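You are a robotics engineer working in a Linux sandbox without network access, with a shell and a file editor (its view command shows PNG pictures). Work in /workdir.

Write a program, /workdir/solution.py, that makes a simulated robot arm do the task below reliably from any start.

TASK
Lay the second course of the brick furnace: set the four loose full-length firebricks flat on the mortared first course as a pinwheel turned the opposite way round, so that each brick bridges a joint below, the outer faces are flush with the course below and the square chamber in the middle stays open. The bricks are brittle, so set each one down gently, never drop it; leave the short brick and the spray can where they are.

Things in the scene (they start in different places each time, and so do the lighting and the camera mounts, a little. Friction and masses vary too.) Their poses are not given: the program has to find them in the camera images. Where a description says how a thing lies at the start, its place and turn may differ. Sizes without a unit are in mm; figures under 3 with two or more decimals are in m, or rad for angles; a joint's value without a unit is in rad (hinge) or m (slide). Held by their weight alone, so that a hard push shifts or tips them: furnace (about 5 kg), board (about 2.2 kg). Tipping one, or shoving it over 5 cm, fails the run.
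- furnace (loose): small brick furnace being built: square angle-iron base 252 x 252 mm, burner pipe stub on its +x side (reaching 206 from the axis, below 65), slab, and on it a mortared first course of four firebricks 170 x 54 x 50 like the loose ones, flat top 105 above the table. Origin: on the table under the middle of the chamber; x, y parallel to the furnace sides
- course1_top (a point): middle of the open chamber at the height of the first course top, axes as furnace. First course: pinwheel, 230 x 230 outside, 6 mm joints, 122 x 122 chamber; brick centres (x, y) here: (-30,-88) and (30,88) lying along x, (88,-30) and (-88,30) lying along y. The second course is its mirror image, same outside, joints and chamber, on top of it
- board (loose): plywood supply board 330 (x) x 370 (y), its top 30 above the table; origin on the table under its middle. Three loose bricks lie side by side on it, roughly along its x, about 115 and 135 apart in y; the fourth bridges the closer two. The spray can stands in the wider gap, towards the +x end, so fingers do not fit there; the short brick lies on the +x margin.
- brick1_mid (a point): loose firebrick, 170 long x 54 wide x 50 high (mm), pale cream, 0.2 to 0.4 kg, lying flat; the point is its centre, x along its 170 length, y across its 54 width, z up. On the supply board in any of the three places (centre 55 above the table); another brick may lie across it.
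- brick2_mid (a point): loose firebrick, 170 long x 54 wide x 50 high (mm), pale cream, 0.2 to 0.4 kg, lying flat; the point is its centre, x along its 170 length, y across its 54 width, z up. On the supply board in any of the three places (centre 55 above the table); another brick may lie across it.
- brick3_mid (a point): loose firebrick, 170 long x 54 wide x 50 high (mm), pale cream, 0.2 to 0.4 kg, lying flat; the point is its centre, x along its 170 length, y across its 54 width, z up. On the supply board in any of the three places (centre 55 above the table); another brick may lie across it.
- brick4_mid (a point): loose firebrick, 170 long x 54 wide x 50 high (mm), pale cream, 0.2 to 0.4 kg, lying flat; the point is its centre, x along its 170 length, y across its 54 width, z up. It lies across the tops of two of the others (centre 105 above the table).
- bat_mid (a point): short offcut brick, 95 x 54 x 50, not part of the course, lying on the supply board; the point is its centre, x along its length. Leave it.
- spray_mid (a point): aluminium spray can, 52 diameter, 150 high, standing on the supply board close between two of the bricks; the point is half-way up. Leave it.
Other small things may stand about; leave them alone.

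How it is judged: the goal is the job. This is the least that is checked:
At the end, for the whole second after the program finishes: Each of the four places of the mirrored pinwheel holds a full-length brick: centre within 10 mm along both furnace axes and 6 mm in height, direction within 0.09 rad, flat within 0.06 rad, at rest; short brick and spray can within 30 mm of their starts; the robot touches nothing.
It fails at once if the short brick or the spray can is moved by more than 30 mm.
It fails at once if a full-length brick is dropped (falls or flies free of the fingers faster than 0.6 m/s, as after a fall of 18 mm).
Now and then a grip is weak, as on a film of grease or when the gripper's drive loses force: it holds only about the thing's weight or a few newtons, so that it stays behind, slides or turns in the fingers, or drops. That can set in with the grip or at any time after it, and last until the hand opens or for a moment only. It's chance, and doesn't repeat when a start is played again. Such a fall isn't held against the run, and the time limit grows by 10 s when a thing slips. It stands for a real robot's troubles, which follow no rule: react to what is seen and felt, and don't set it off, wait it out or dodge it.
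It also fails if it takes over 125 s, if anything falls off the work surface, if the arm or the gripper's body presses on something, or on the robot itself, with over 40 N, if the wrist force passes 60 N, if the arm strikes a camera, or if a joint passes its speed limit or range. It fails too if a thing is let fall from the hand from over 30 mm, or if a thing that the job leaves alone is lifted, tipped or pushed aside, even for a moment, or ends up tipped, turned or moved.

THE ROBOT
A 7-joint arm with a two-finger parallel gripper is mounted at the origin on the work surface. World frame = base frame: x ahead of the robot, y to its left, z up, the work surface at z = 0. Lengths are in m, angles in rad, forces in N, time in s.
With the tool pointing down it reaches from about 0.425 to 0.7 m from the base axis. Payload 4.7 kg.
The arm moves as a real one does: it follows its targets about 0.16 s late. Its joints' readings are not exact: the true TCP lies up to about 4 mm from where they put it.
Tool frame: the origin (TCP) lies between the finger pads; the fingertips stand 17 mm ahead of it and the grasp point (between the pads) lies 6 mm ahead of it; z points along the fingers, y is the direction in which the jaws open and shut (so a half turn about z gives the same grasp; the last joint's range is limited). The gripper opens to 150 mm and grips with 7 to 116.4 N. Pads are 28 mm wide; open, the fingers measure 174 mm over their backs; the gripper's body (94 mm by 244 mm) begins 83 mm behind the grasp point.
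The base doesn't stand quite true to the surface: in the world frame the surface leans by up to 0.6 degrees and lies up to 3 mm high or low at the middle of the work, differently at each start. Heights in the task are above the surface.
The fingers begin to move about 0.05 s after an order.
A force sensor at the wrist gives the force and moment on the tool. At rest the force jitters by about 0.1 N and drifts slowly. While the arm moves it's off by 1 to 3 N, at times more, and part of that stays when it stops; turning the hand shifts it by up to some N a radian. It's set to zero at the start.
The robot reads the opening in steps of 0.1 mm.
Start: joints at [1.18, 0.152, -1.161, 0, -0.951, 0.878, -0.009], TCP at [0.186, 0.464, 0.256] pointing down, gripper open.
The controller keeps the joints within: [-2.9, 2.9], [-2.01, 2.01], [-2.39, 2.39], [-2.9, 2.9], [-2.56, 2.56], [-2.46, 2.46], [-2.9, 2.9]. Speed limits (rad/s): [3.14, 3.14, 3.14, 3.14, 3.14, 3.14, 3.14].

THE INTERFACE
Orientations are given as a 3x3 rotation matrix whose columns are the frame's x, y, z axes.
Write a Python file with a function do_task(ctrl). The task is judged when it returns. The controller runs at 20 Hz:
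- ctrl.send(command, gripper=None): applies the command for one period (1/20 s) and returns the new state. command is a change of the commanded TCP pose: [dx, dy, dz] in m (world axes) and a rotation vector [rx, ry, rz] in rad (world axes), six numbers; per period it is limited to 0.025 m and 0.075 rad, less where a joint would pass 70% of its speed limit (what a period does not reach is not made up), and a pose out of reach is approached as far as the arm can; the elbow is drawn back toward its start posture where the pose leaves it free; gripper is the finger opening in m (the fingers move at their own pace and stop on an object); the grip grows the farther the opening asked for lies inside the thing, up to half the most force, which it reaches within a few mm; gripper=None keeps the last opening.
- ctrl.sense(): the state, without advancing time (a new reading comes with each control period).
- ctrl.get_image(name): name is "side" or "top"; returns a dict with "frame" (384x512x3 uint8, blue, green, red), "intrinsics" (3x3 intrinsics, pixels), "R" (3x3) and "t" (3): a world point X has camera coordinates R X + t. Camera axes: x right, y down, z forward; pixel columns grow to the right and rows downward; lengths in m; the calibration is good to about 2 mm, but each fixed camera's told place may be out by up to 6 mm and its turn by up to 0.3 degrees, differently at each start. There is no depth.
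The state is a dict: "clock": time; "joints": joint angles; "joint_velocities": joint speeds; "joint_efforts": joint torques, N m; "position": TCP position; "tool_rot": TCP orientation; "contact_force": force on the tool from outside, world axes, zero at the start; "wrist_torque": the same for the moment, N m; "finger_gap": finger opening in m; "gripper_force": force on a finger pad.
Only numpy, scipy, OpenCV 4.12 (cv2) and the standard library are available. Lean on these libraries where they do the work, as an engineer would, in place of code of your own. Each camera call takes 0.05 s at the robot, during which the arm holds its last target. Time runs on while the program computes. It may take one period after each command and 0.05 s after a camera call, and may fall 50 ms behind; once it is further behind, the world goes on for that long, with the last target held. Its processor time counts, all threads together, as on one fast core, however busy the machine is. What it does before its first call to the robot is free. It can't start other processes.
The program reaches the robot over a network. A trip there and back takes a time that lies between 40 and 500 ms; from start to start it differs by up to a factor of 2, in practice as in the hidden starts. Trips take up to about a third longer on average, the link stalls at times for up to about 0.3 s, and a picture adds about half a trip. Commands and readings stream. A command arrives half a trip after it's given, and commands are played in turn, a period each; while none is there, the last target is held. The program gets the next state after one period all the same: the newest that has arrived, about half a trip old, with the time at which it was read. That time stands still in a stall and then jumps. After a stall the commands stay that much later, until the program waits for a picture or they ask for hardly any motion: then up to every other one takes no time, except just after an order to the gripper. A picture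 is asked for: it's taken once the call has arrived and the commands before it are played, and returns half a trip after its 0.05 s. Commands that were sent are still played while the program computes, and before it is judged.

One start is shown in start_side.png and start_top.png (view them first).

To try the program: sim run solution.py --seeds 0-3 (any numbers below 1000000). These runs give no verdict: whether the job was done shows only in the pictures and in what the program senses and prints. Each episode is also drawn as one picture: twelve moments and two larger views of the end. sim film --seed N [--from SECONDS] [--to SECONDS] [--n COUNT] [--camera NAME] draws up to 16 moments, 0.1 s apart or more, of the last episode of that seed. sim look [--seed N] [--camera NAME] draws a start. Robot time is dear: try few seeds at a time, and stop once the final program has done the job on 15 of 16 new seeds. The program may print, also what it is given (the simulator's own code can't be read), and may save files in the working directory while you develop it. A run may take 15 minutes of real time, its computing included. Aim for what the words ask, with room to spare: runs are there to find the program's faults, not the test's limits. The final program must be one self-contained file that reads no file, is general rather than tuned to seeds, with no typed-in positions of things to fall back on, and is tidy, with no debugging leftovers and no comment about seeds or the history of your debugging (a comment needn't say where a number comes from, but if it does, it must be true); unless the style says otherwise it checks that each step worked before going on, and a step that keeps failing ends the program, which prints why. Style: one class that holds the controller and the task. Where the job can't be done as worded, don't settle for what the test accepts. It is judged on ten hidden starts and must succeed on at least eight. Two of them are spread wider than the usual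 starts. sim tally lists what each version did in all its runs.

View /workdir/start_side.png

View /workdir/start_top.png

```bash
cd /workdir; ls -la; sim --help; sim run --help; sim look --help; sim film --help; nproc; python3 -V
```

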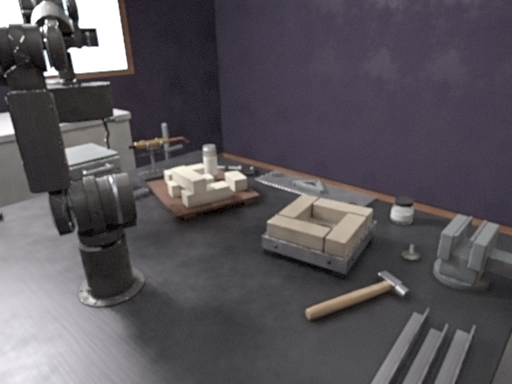

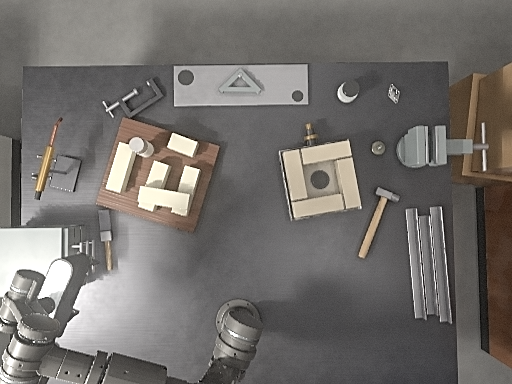

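```text
total 552
drwxr-xr-x  3 agent agent   4096 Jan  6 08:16 .
drwxr-xr-x 23 root  root    4096 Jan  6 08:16 ..
drwxr-xr-x  2 agent agent   4096 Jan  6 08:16 pics
-rw-r--r--  1 agent agent 258138 Jan  1  1970 start_side.png
-rw-r--r--  1 agent agent 289288 Jan  1  1970 start_top.png
usage: sim [-h] {run,look,film,tally} ...

positional arguments:
  {run,look,film,tally}

options:
  -h, --help            show this help message and exit
usage: sim run [-h] [--seeds SEEDS] [--film] program

positional arguments:
  program

options:
  -h, --help     show this help message and exit
  --seeds SEEDS
  --film
usage: sim look [-h] [--seed SEED] [--camera CAMERA]

options:
  -h, --help       show this help message and exit
  --seed SEED
  --camera CAMERA
usage: sim film [-h] [--seed SEED] [--from START] [--to STOP] [--n N]
                [--camera CAMERA]

options:
  -h, --help       show this help message and exit
  --seed SEED
  --from START
  --to STOP
  --n N
  --camera CAMERA
4
Python 3.13.15
```

```bash
cd /workdir; mkdir -p data; cat > grab.py <<'E'
import numpy as np, pickle, time, os
def do_task(ctrl):
    s=ctrl.sense()
    out={'s':s,'top':[],'side':[]}
    for i in range(2):
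        for n in('top','side'):
            out[n].append(ctrl.get_image(n))
    print(ctrl.sense())
    print({k:v for k,v in out['top'][0].items() if k!='frame'})
    print({k:v for k,v in out['side'][0].items() if k!='frame'})
    k=len(os.listdir('/workdir/data'))
    pickle.dump(out,open('/workdir/data/g%d.pkl'%time.time_ns(),'wb'))
E
time sim run grab.py --seeds 0-1; ls data pics; sim look --seed 2; sim tally
```

```text
seed 0: ran (3.11 s)
  peaks (forces smoothed over 0.04 s; joint_speed as a share of its limit): {'wrist_N': 0.07, 'joint_speed': 0.0}
  printed:
    {'clock': 1.6583, 'joints': array([ 1.18007503,  0.15837998, -1.16060735,  0.00447284, -0.95607198,
            0.8777239 , -0.00933223]), 'joint_velocities': array([-0.00057476,  0.00440012, -0.00038421, -0.00043682,  0.00179386,
           -0.00084134,  0.00292352]), 'joint_efforts': array([-5.32886130e-02, -2.89039079e+01,  3.46351526e+01, -9.52000299e-01,
            2.76104637e+00,  1.61002255e-01, -1.59161318e-02]), 'position': array([0.18368573, 0.46306844, 0.251729  ]), 'tool_rot': array([[-0.37110697, -0.92855342, -0.00825633],
           [-0.92852322,  0.3711723 , -0.00870425],
           [ 0.01114688,  0.00443598, -0.99992803]]), 'contact_force': array([ 0.04076906, -0.06750459,  0.03356032]), 'wrist_torque': array([-0.00462745,  0.00111574,  0.00657673]), 'gripper_force': 0.0, 'finger_gap': 0.149985}
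    {'intrinsics': array([[384.88810006,   0.        , 249.46562177],
           [  0.        , 384.88810006, 187.79048311],
           [  0.        ,   0.        ,   1.        ]]), 'R': array([[-0.00735663, -0.99996523, -0.0039258 ],
           [-0.99800756,  0.00758813, -0.06263657],
           [ 0.06266418,  0.00345719, -0.99802868]]), 't': array([-0.0468326 ,  0.51664978,  1.38989288])}
    {'intrinsics': array([[374.22366209,   0.        , 256.24772112],
           [  0.        , 374.22366209, 193.97049086],
           [  0.        ,   0.        ,   1.        ]]), 'R': array([[ 0.6850751 , -0.72845786,  0.00461026],
           [-0.27265331, -0.26227405, -0.92567408],
           [ 0.67552371,  0.63289926, -0.37829387]]), 't': array([-0.39011754,  0.20781042,  0.98076998])}
seed 1: ran (2.86 s)
  peaks (forces smoothed over 0.04 s; joint_speed as a share of its limit): {'wrist_N': 0.1, 'joint_speed': 0.0}
  printed:
    {'clock': 1.45, 'joints': array([ 1.18529423,  0.15832985, -1.16061083,  0.00446571, -0.95613809,
            0.88055832, -0.00930366]), 'joint_velocities': array([-1.63252057e-03,  1.20125515e-03, -4.83500456e-04, -1.11005671e-03,
            4.11634991e-03, -1.31382903e-03,  4.52250479e-05]), 'joint_efforts': array([-2.61531918e-01, -2.85768966e+01,  3.46337492e+01, -9.92148504e-01,
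            2.84903013e+00, -5.24345519e-02,  1.52120856e-02]), 'position': array([0.18089149, 0.46308583, 0.25175927]), 'tool_rot': array([[-0.36625896, -0.93046674, -0.00927431],
           [-0.93040763,  0.36634928, -0.0113953 ],
           [ 0.01400059,  0.00445526, -0.99989206]]), 'contact_force': array([-0.01089996,  0.1490615 , -0.04661549]), 'wrist_torque': array([ 0.00918146,  0.00782772, -0.00235121]), 'gripper_force': 0.0, 'finger_gap': 0.149985}
    {'intrinsics': array([[384.88810006,   0.        , 249.46562177],
           [  0.        , 384.88810006, 187.79048311],
           [  0.        ,   0.        ,   1.        ]]), 'R': array([[-2.01756341e-02, -9.99794360e-01, -2.04511401e-03],
           [-9.97809488e-01,  2.02643930e-02, -6.29728539e-02],
           [ 6.30013472e-02,  7.70116901e-04, -9.98013145e-01]]), 't': array([-0.02482537,  0.51272856,  1.40892678])}
    {'intrinsics': array([[374.22366209,   0.        , 256.24772112],
           [  0.        , 374.22366209, 193.97049086],
           [  0.        ,   0.        ,   1.        ]]), 'R': array([[ 0.67447886, -0.73770017, -0.02960959],
           [-0.31278755, -0.24919322, -0.91655152],
           [ 0.6687617 ,  0.62745613, -0.39881899]]), 't': array([-0.3713068 ,  0.22739299,  0.9807124 ])}
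2 run
data:
g1799223562929196861.pkl
g1799223563345276539.pkl

pics:
picture: /workdir/pics/look_1.png
version 1, grab.py: 2 runs, on seeds 0-1; peak wrist force 0 N, highest fall 0 mm, largest shift of a thing to be left alone 0 mm
The program as it stands hasn't run.

real	0m5.074s
user	0m0.027s
sys	0m0.005s
```

```bash
cd /workdir; sim run grab.py --seeds 2-11 >/dev/null; cat > v.py <<'E'
import pickle,glob,cv2,numpy as np
fs=sorted(glob.glob('data/g*.pkl'))
D=[pickle.load(open(f,'rb')) for f in fs]
for n in('top','side'):
    ims=[d[n][0]['frame'] for d in D]
    cv2.imwrite(f'm_{n}.png',np.vstack([np.hstack(ims[i:i+3]) for i in range(0,12,3)]))
for d in D:
    for n in('top','side'):
        c=d[n][0]; print(n,np.round(-c['R'].T@c['t'],3),end=' ')
    print(d['s']['position'])
E
python3 v.py; python3 -c "import matplotlib"
```

View /workdir/m_top.png

View /workdir/m_side.png

```text
top [ 0.422 -0.036  1.438] side [-0.334 -0.833  0.589] [0.18084706 0.46297997 0.2516104 ]
top [ 0.428 -0.056  1.419] side [-0.339 -0.85   0.565] [0.18365704 0.46296853 0.25158679]
top [ 0.419 -0.03   1.442] side [-0.344 -0.833  0.595] [0.18418855 0.46325073 0.25157638]
top [ 0.421 -0.038  1.428] side [-0.356 -0.841  0.579] [0.18362763 0.46359914 0.25157465]
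top [ 0.42  -0.048  1.445] side [-0.32  -0.859  0.605] [0.18199622 0.46209379 0.25161245]
top [ 0.421 -0.041  1.441] side [-0.365 -0.825  0.554] [0.18638835 0.46212802 0.2515728 ]
top [ 0.458 -0.054  1.434] side [-0.334 -0.848  0.587] [0.18084307 0.4629763  0.25160061]
top [ 0.401 -0.058  1.423] side [-0.36  -0.856  0.578] [0.18518017 0.46372172 0.2515629 ]
top [ 0.447 -0.027  1.434] side [-0.322 -0.845  0.609] [0.18274151 0.46190589 0.25161319]
top [ 0.43  -0.033  1.442] side [-0.322 -0.829  0.597] [0.18196556 0.46251681 0.25161384]
top [ 0.457 -0.052  1.45 ] side [-0.318 -0.831  0.61 ] [0.18088235 0.46309888 0.25159878]
top [ 0.412 -0.04   1.445] side [-0.334 -0.847  0.606] [0.18494958 0.46112933 0.25161166]
Traceback (most recent call last):
  File "<string>", line 1, in <module>
    import matplotlib
ModuleNotFoundError: No module named 'matplotlib'
```

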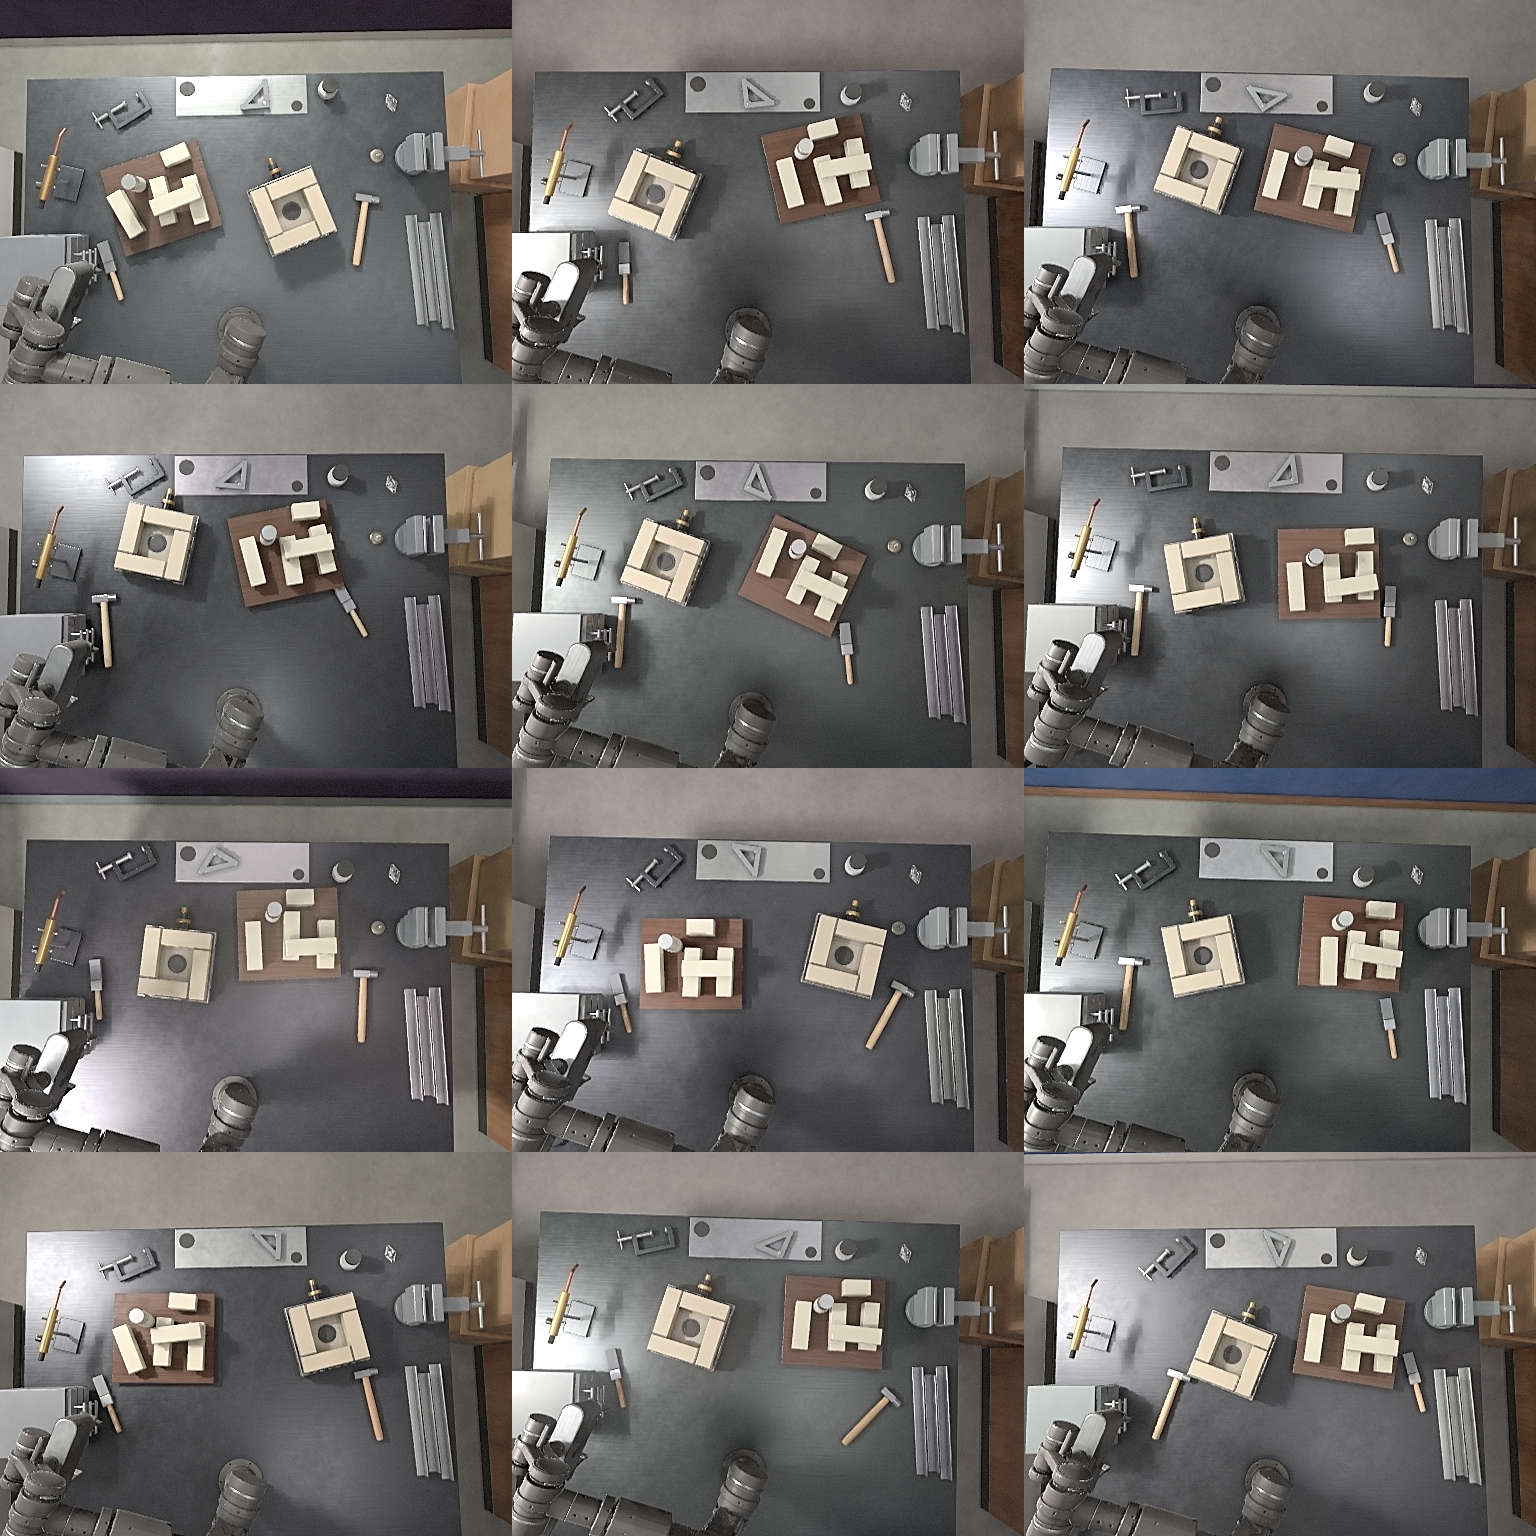

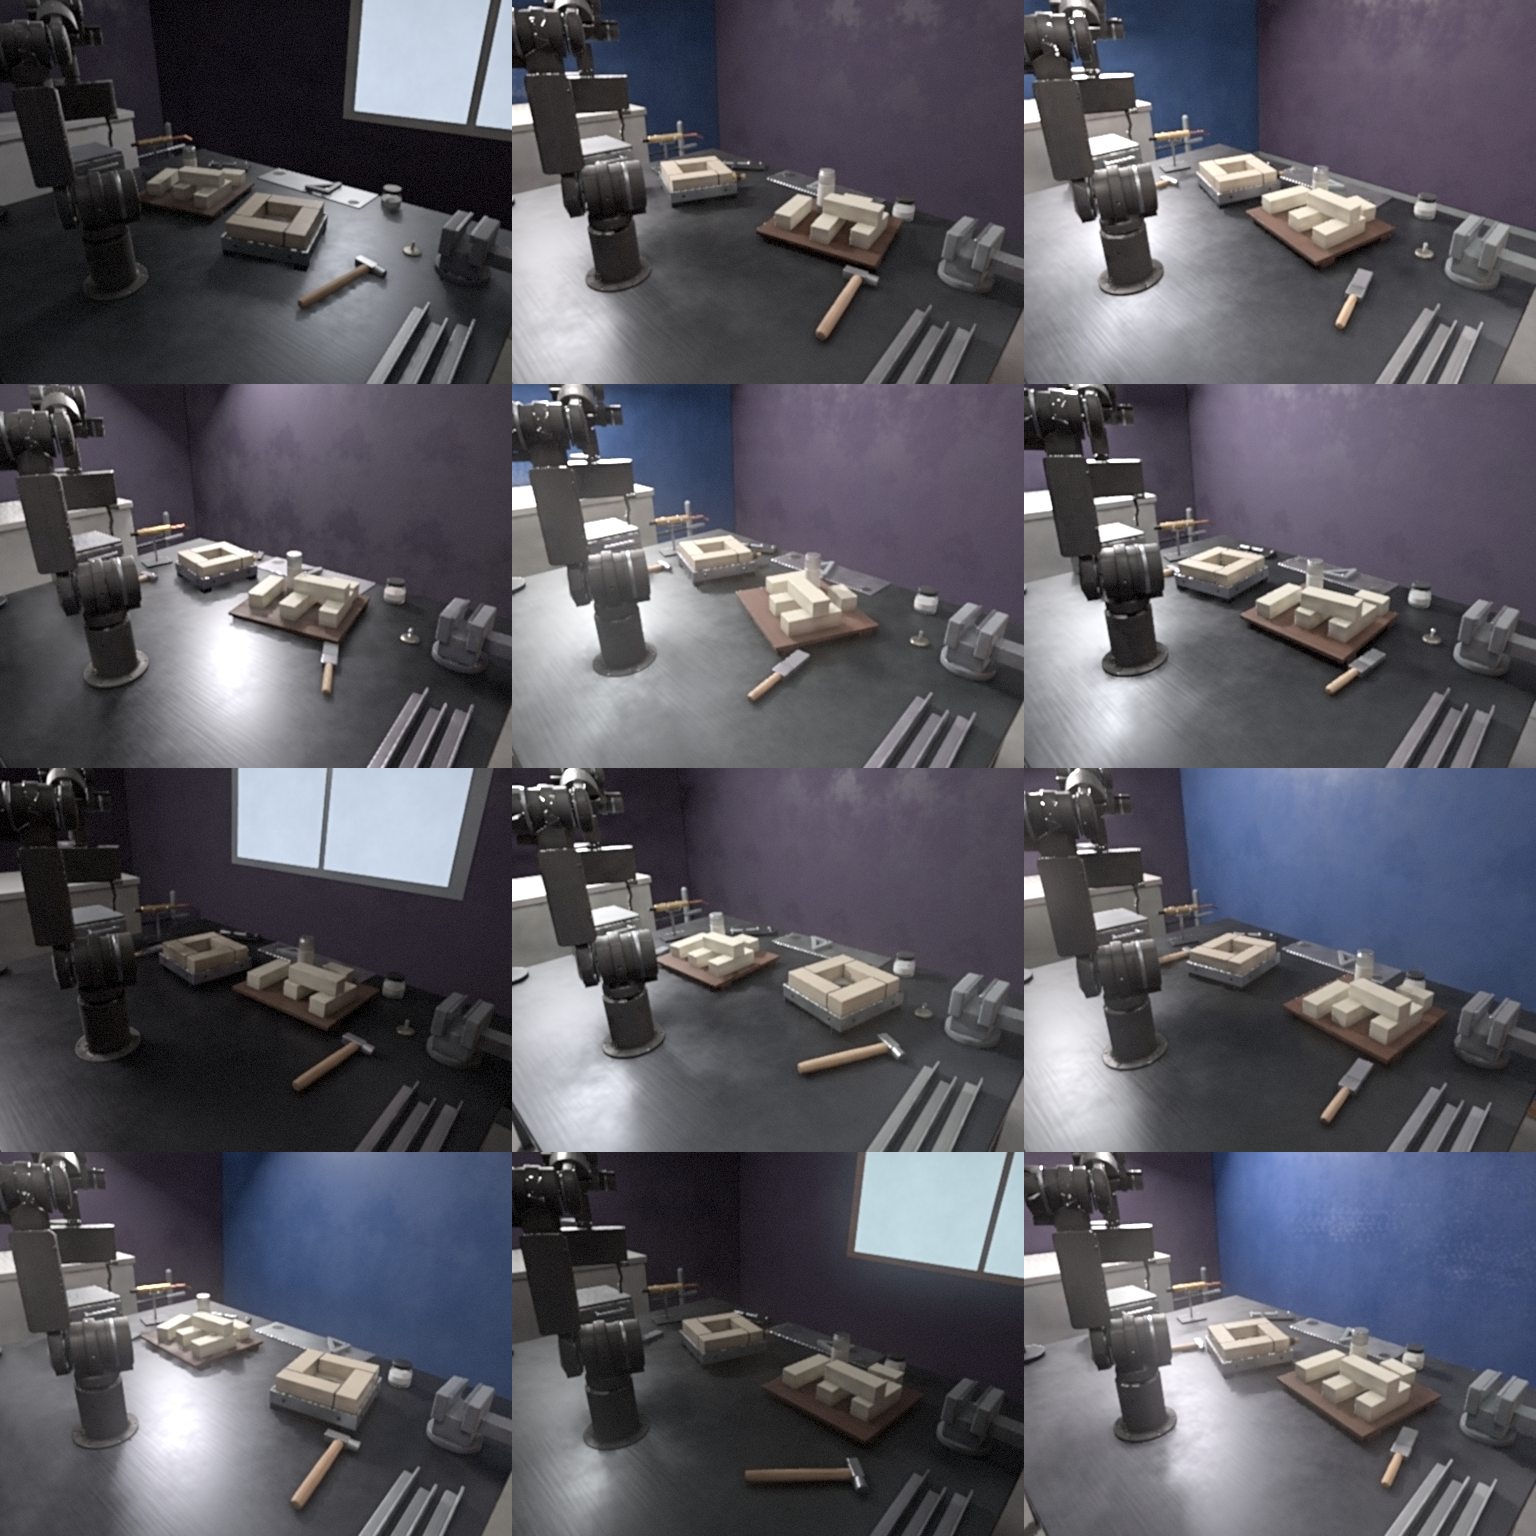

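```bash
cd /workdir; cat > v2.py <<'E'
import pickle,glob,cv2,numpy as np
fs=sorted(glob.glob('data/g*.pkl'))
D=[pickle.load(open(f,'rb')) for f in fs]
o=[]
for i in (0,3,6,9):
    im=D[i]['top'][0]['frame'][100:265,95:395]
    o.append(cv2.resize(im,None,fx=3.2,fy=3.2,interpolation=cv2.INTER_CUBIC))
cv2.imwrite('z.png',np.vstack([np.hstack(o[:2]),np.hstack(o[2:])]))
a=D[0]['top'][0]['frame'].astype(float);b=D[0]['top'][1]['frame'].astype(float)
print((a-b).std())
np.set_printoptions(linewidth=250)
for c in range(3): print(D[7]['top'][0]['frame'][205,125:225,c])
for c in range(3): print(D[7]['top'][0]['frame'][185,285:385,c])
E
python3 v2.py
```

View /workdir/z.png

```text
3.5968070189038728
[158 155 150 135 115 111  96  83 255 243 232 231 228 228 227 228 228 228 227 227 229 235 249 158 131 141 139  48  17  27  47  48  51  60  63  62  66  71  66  66  71 110  93  78 164 255 231 226 224 224 222 224 222 222 222 222 221 222 223 222 223 224
 225 225 224 224 225 224 225 222 223 223 224 222 222 222 223 223 221 221 220 219 219 219 218 217 217 218 218 216 218 220 225 236 233 110  79  30  47  50]
[153 152 150 139 123 121 109  98 255 255 251 250 248 248 247 248 248 248 247 247 249 255 255 179 152 161 156  62  29  37  56  58  61  70  73  72  77  81  77  78  83 123 107  93 180 255 250 246 244 243 242 244 242 242 242 242 241 242 243 243 243 244
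 245 245 244 244 244 243 245 242 243 243 244 242 242 242 243 242 241 241 240 239 239 239 238 237 237 238 238 236 239 240 244 254 249 124  91  40  57  59]
[154 156 159 155 145 146 134 118 255 255 255 255 255 255 254 255 255 255 254 255 255 255 255 189 162 172 169  77  46  57  77  80  83  93  97  96 101 106 103 104 110 150 133 116 199 255 255 255 253 252 251 252 251 251 251 251 250 251 252 251 252 253
 254 254 253 253 253 252 254 251 252 252 253 252 251 251 252 252 250 250 249 248 248 248 247 246 246 247 247 245 247 249 253 255 255 137 106  57  76  79]
[ 92  91  86  87  89  85  83  76  76  55 135 223  17  11 212 226 185 180 179 178 181 180 180 181 178 179 180 180 183 188 199 147  94 113 114 121 122 103  44  55  61  57  62  63  65  62  67  63  70  71  82  81  78  64  75  56 118 172 165 166 162 145
 148 142 111 152 181 178 191 176 175 175 174 176 176 174 176 177 174 175 176 177 187 204 191   3  39  61  63  57  66  64  60  64  56  58  64  65  62  62]
[ 89  88  83  84  86  81  80  73  74  54 136 227  25  22 226 243 205 200 200 199 202 202 202 203 200 201 202 202 204 208 218 163 108 125 124 130 129 108  46  56  61  57  63  64  66  63  68  65  72  72  83  82  79  65  77  60 125 182 177 179 175 159
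 161 156 126 169 200 199 212 197 196 196 196 198 198 196 198 198 196 196 198 197 206 220 203   9  40  60  61  54  63  61  57  61  53  55  62  63  59  59]
[ 88  88  83  83  86  81  80  73  74  55 138 231  30  30 237 255 219 215 215 214 218 217 217 218 215 216 217 217 219 223 231 175 119 134 133 138 136 113  50  59  63  59  65  66  68  65  70  67  74  74  85  84  81  67  80  65 131 190 187 189 186 170
 172 168 138 182 214 214 228 213 212 212 212 213 213 211 213 214 212 212 213 212 220 232 211  15  43  61  61  54  63  61  57  61  53  55  61  63  59  59]
```

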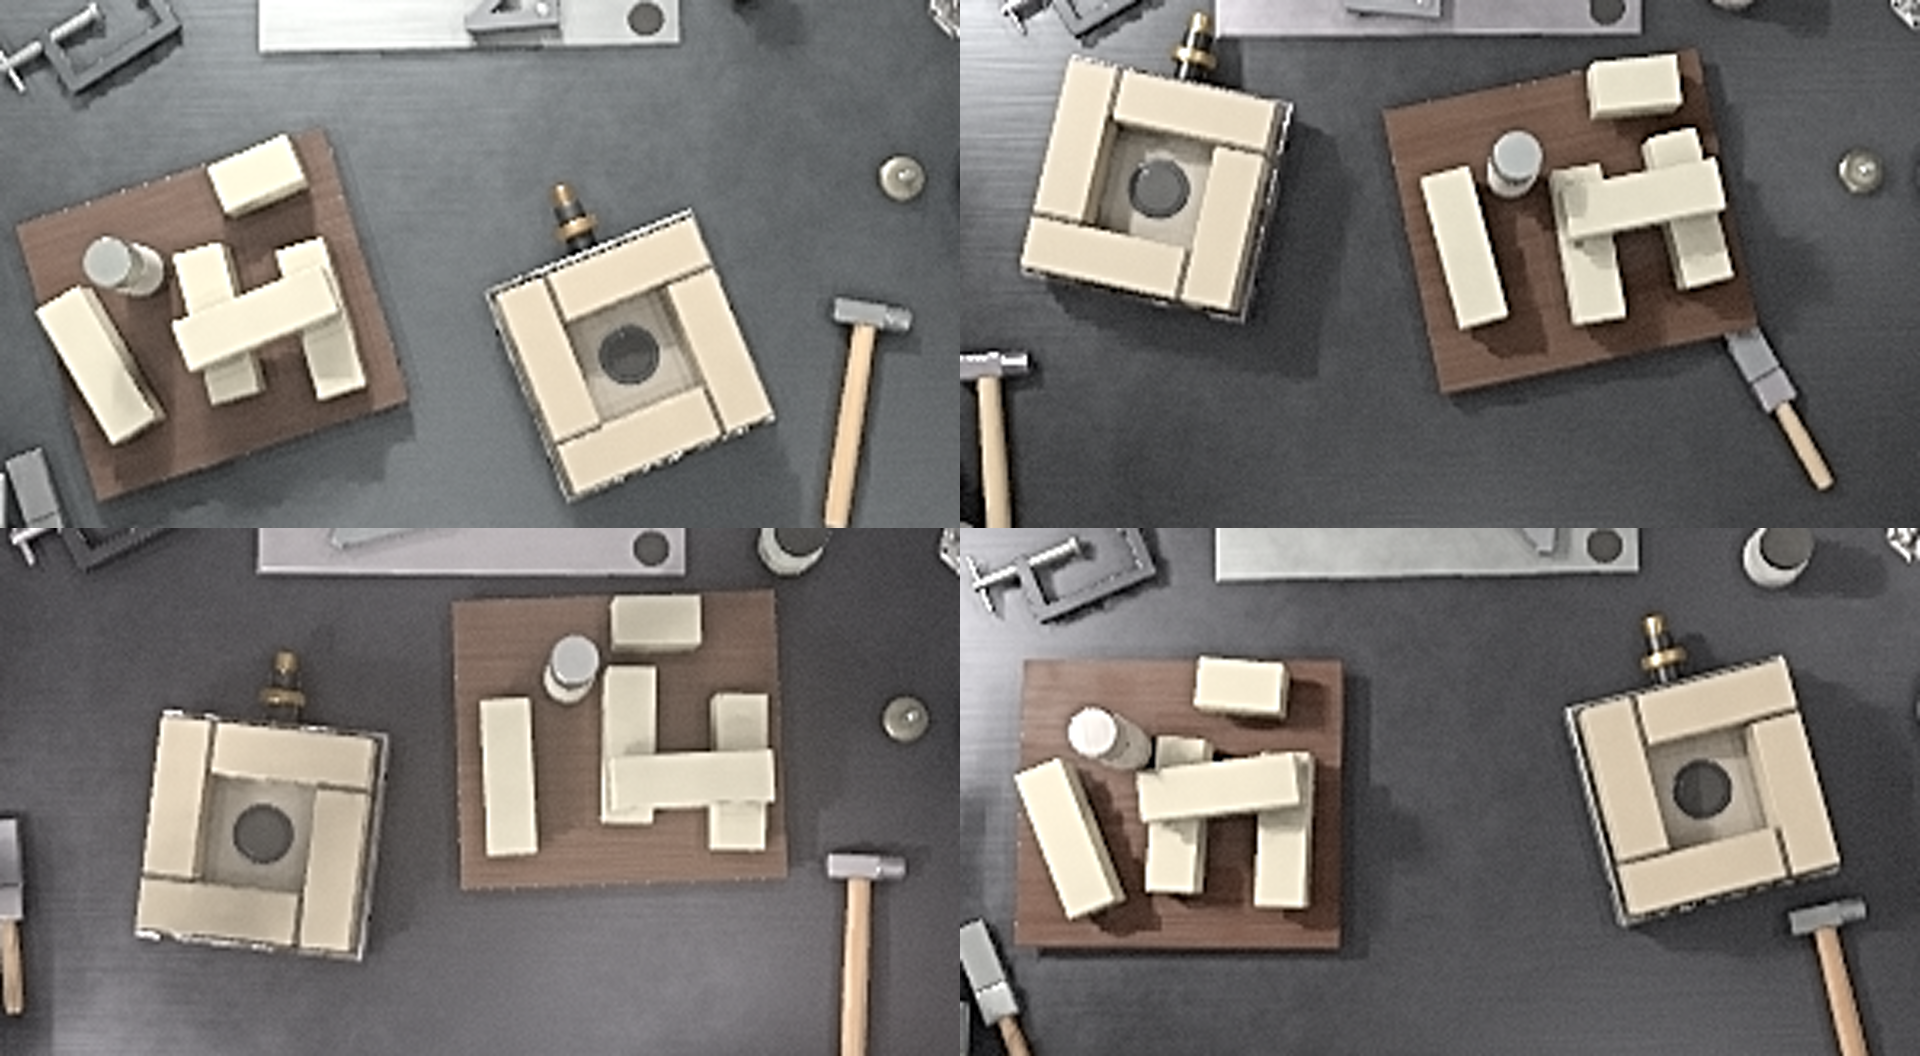

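```bash
cd /workdir; sim look --seed 20 --camera top; python3 -c "
import cv2,glob
for f in glob.glob('pics/*'): print(f,cv2.imread(f).shape)"
cat > v3.py <<'E'
import pickle,glob,cv2,numpy as np
fs=sorted(glob.glob('data/g*.pkl'))
D=[pickle.load(open(f,'rb')) for f in fs]
o=[]
for d in D:
    im=cv2.GaussianBlur(d['top'][0]['frame'][60:290,60:440].astype(np.float32),(0,0),.7)
    b,g,r=im.transpose(2,0,1)
    s=im.mean(2)+10
    f=np.dstack([im.mean(2),(g-b)/s*1500,(r-g)/s*1000])
    o.append(cv2.resize(np.clip(f,0,255).astype(np.uint8),None,fx=1.5,fy=1.5))
cv2.imwrite('z.png',np.vstack([np.hstack(o[i:i+3]) for i in range(0,12,3)]))
E
python3 v3.py
```

View /workdir/z.png

```text
picture: /workdir/pics/look_2.png
pics/look_1.png (384, 512, 3)
pics/look_2.png (384, 512, 3)
```

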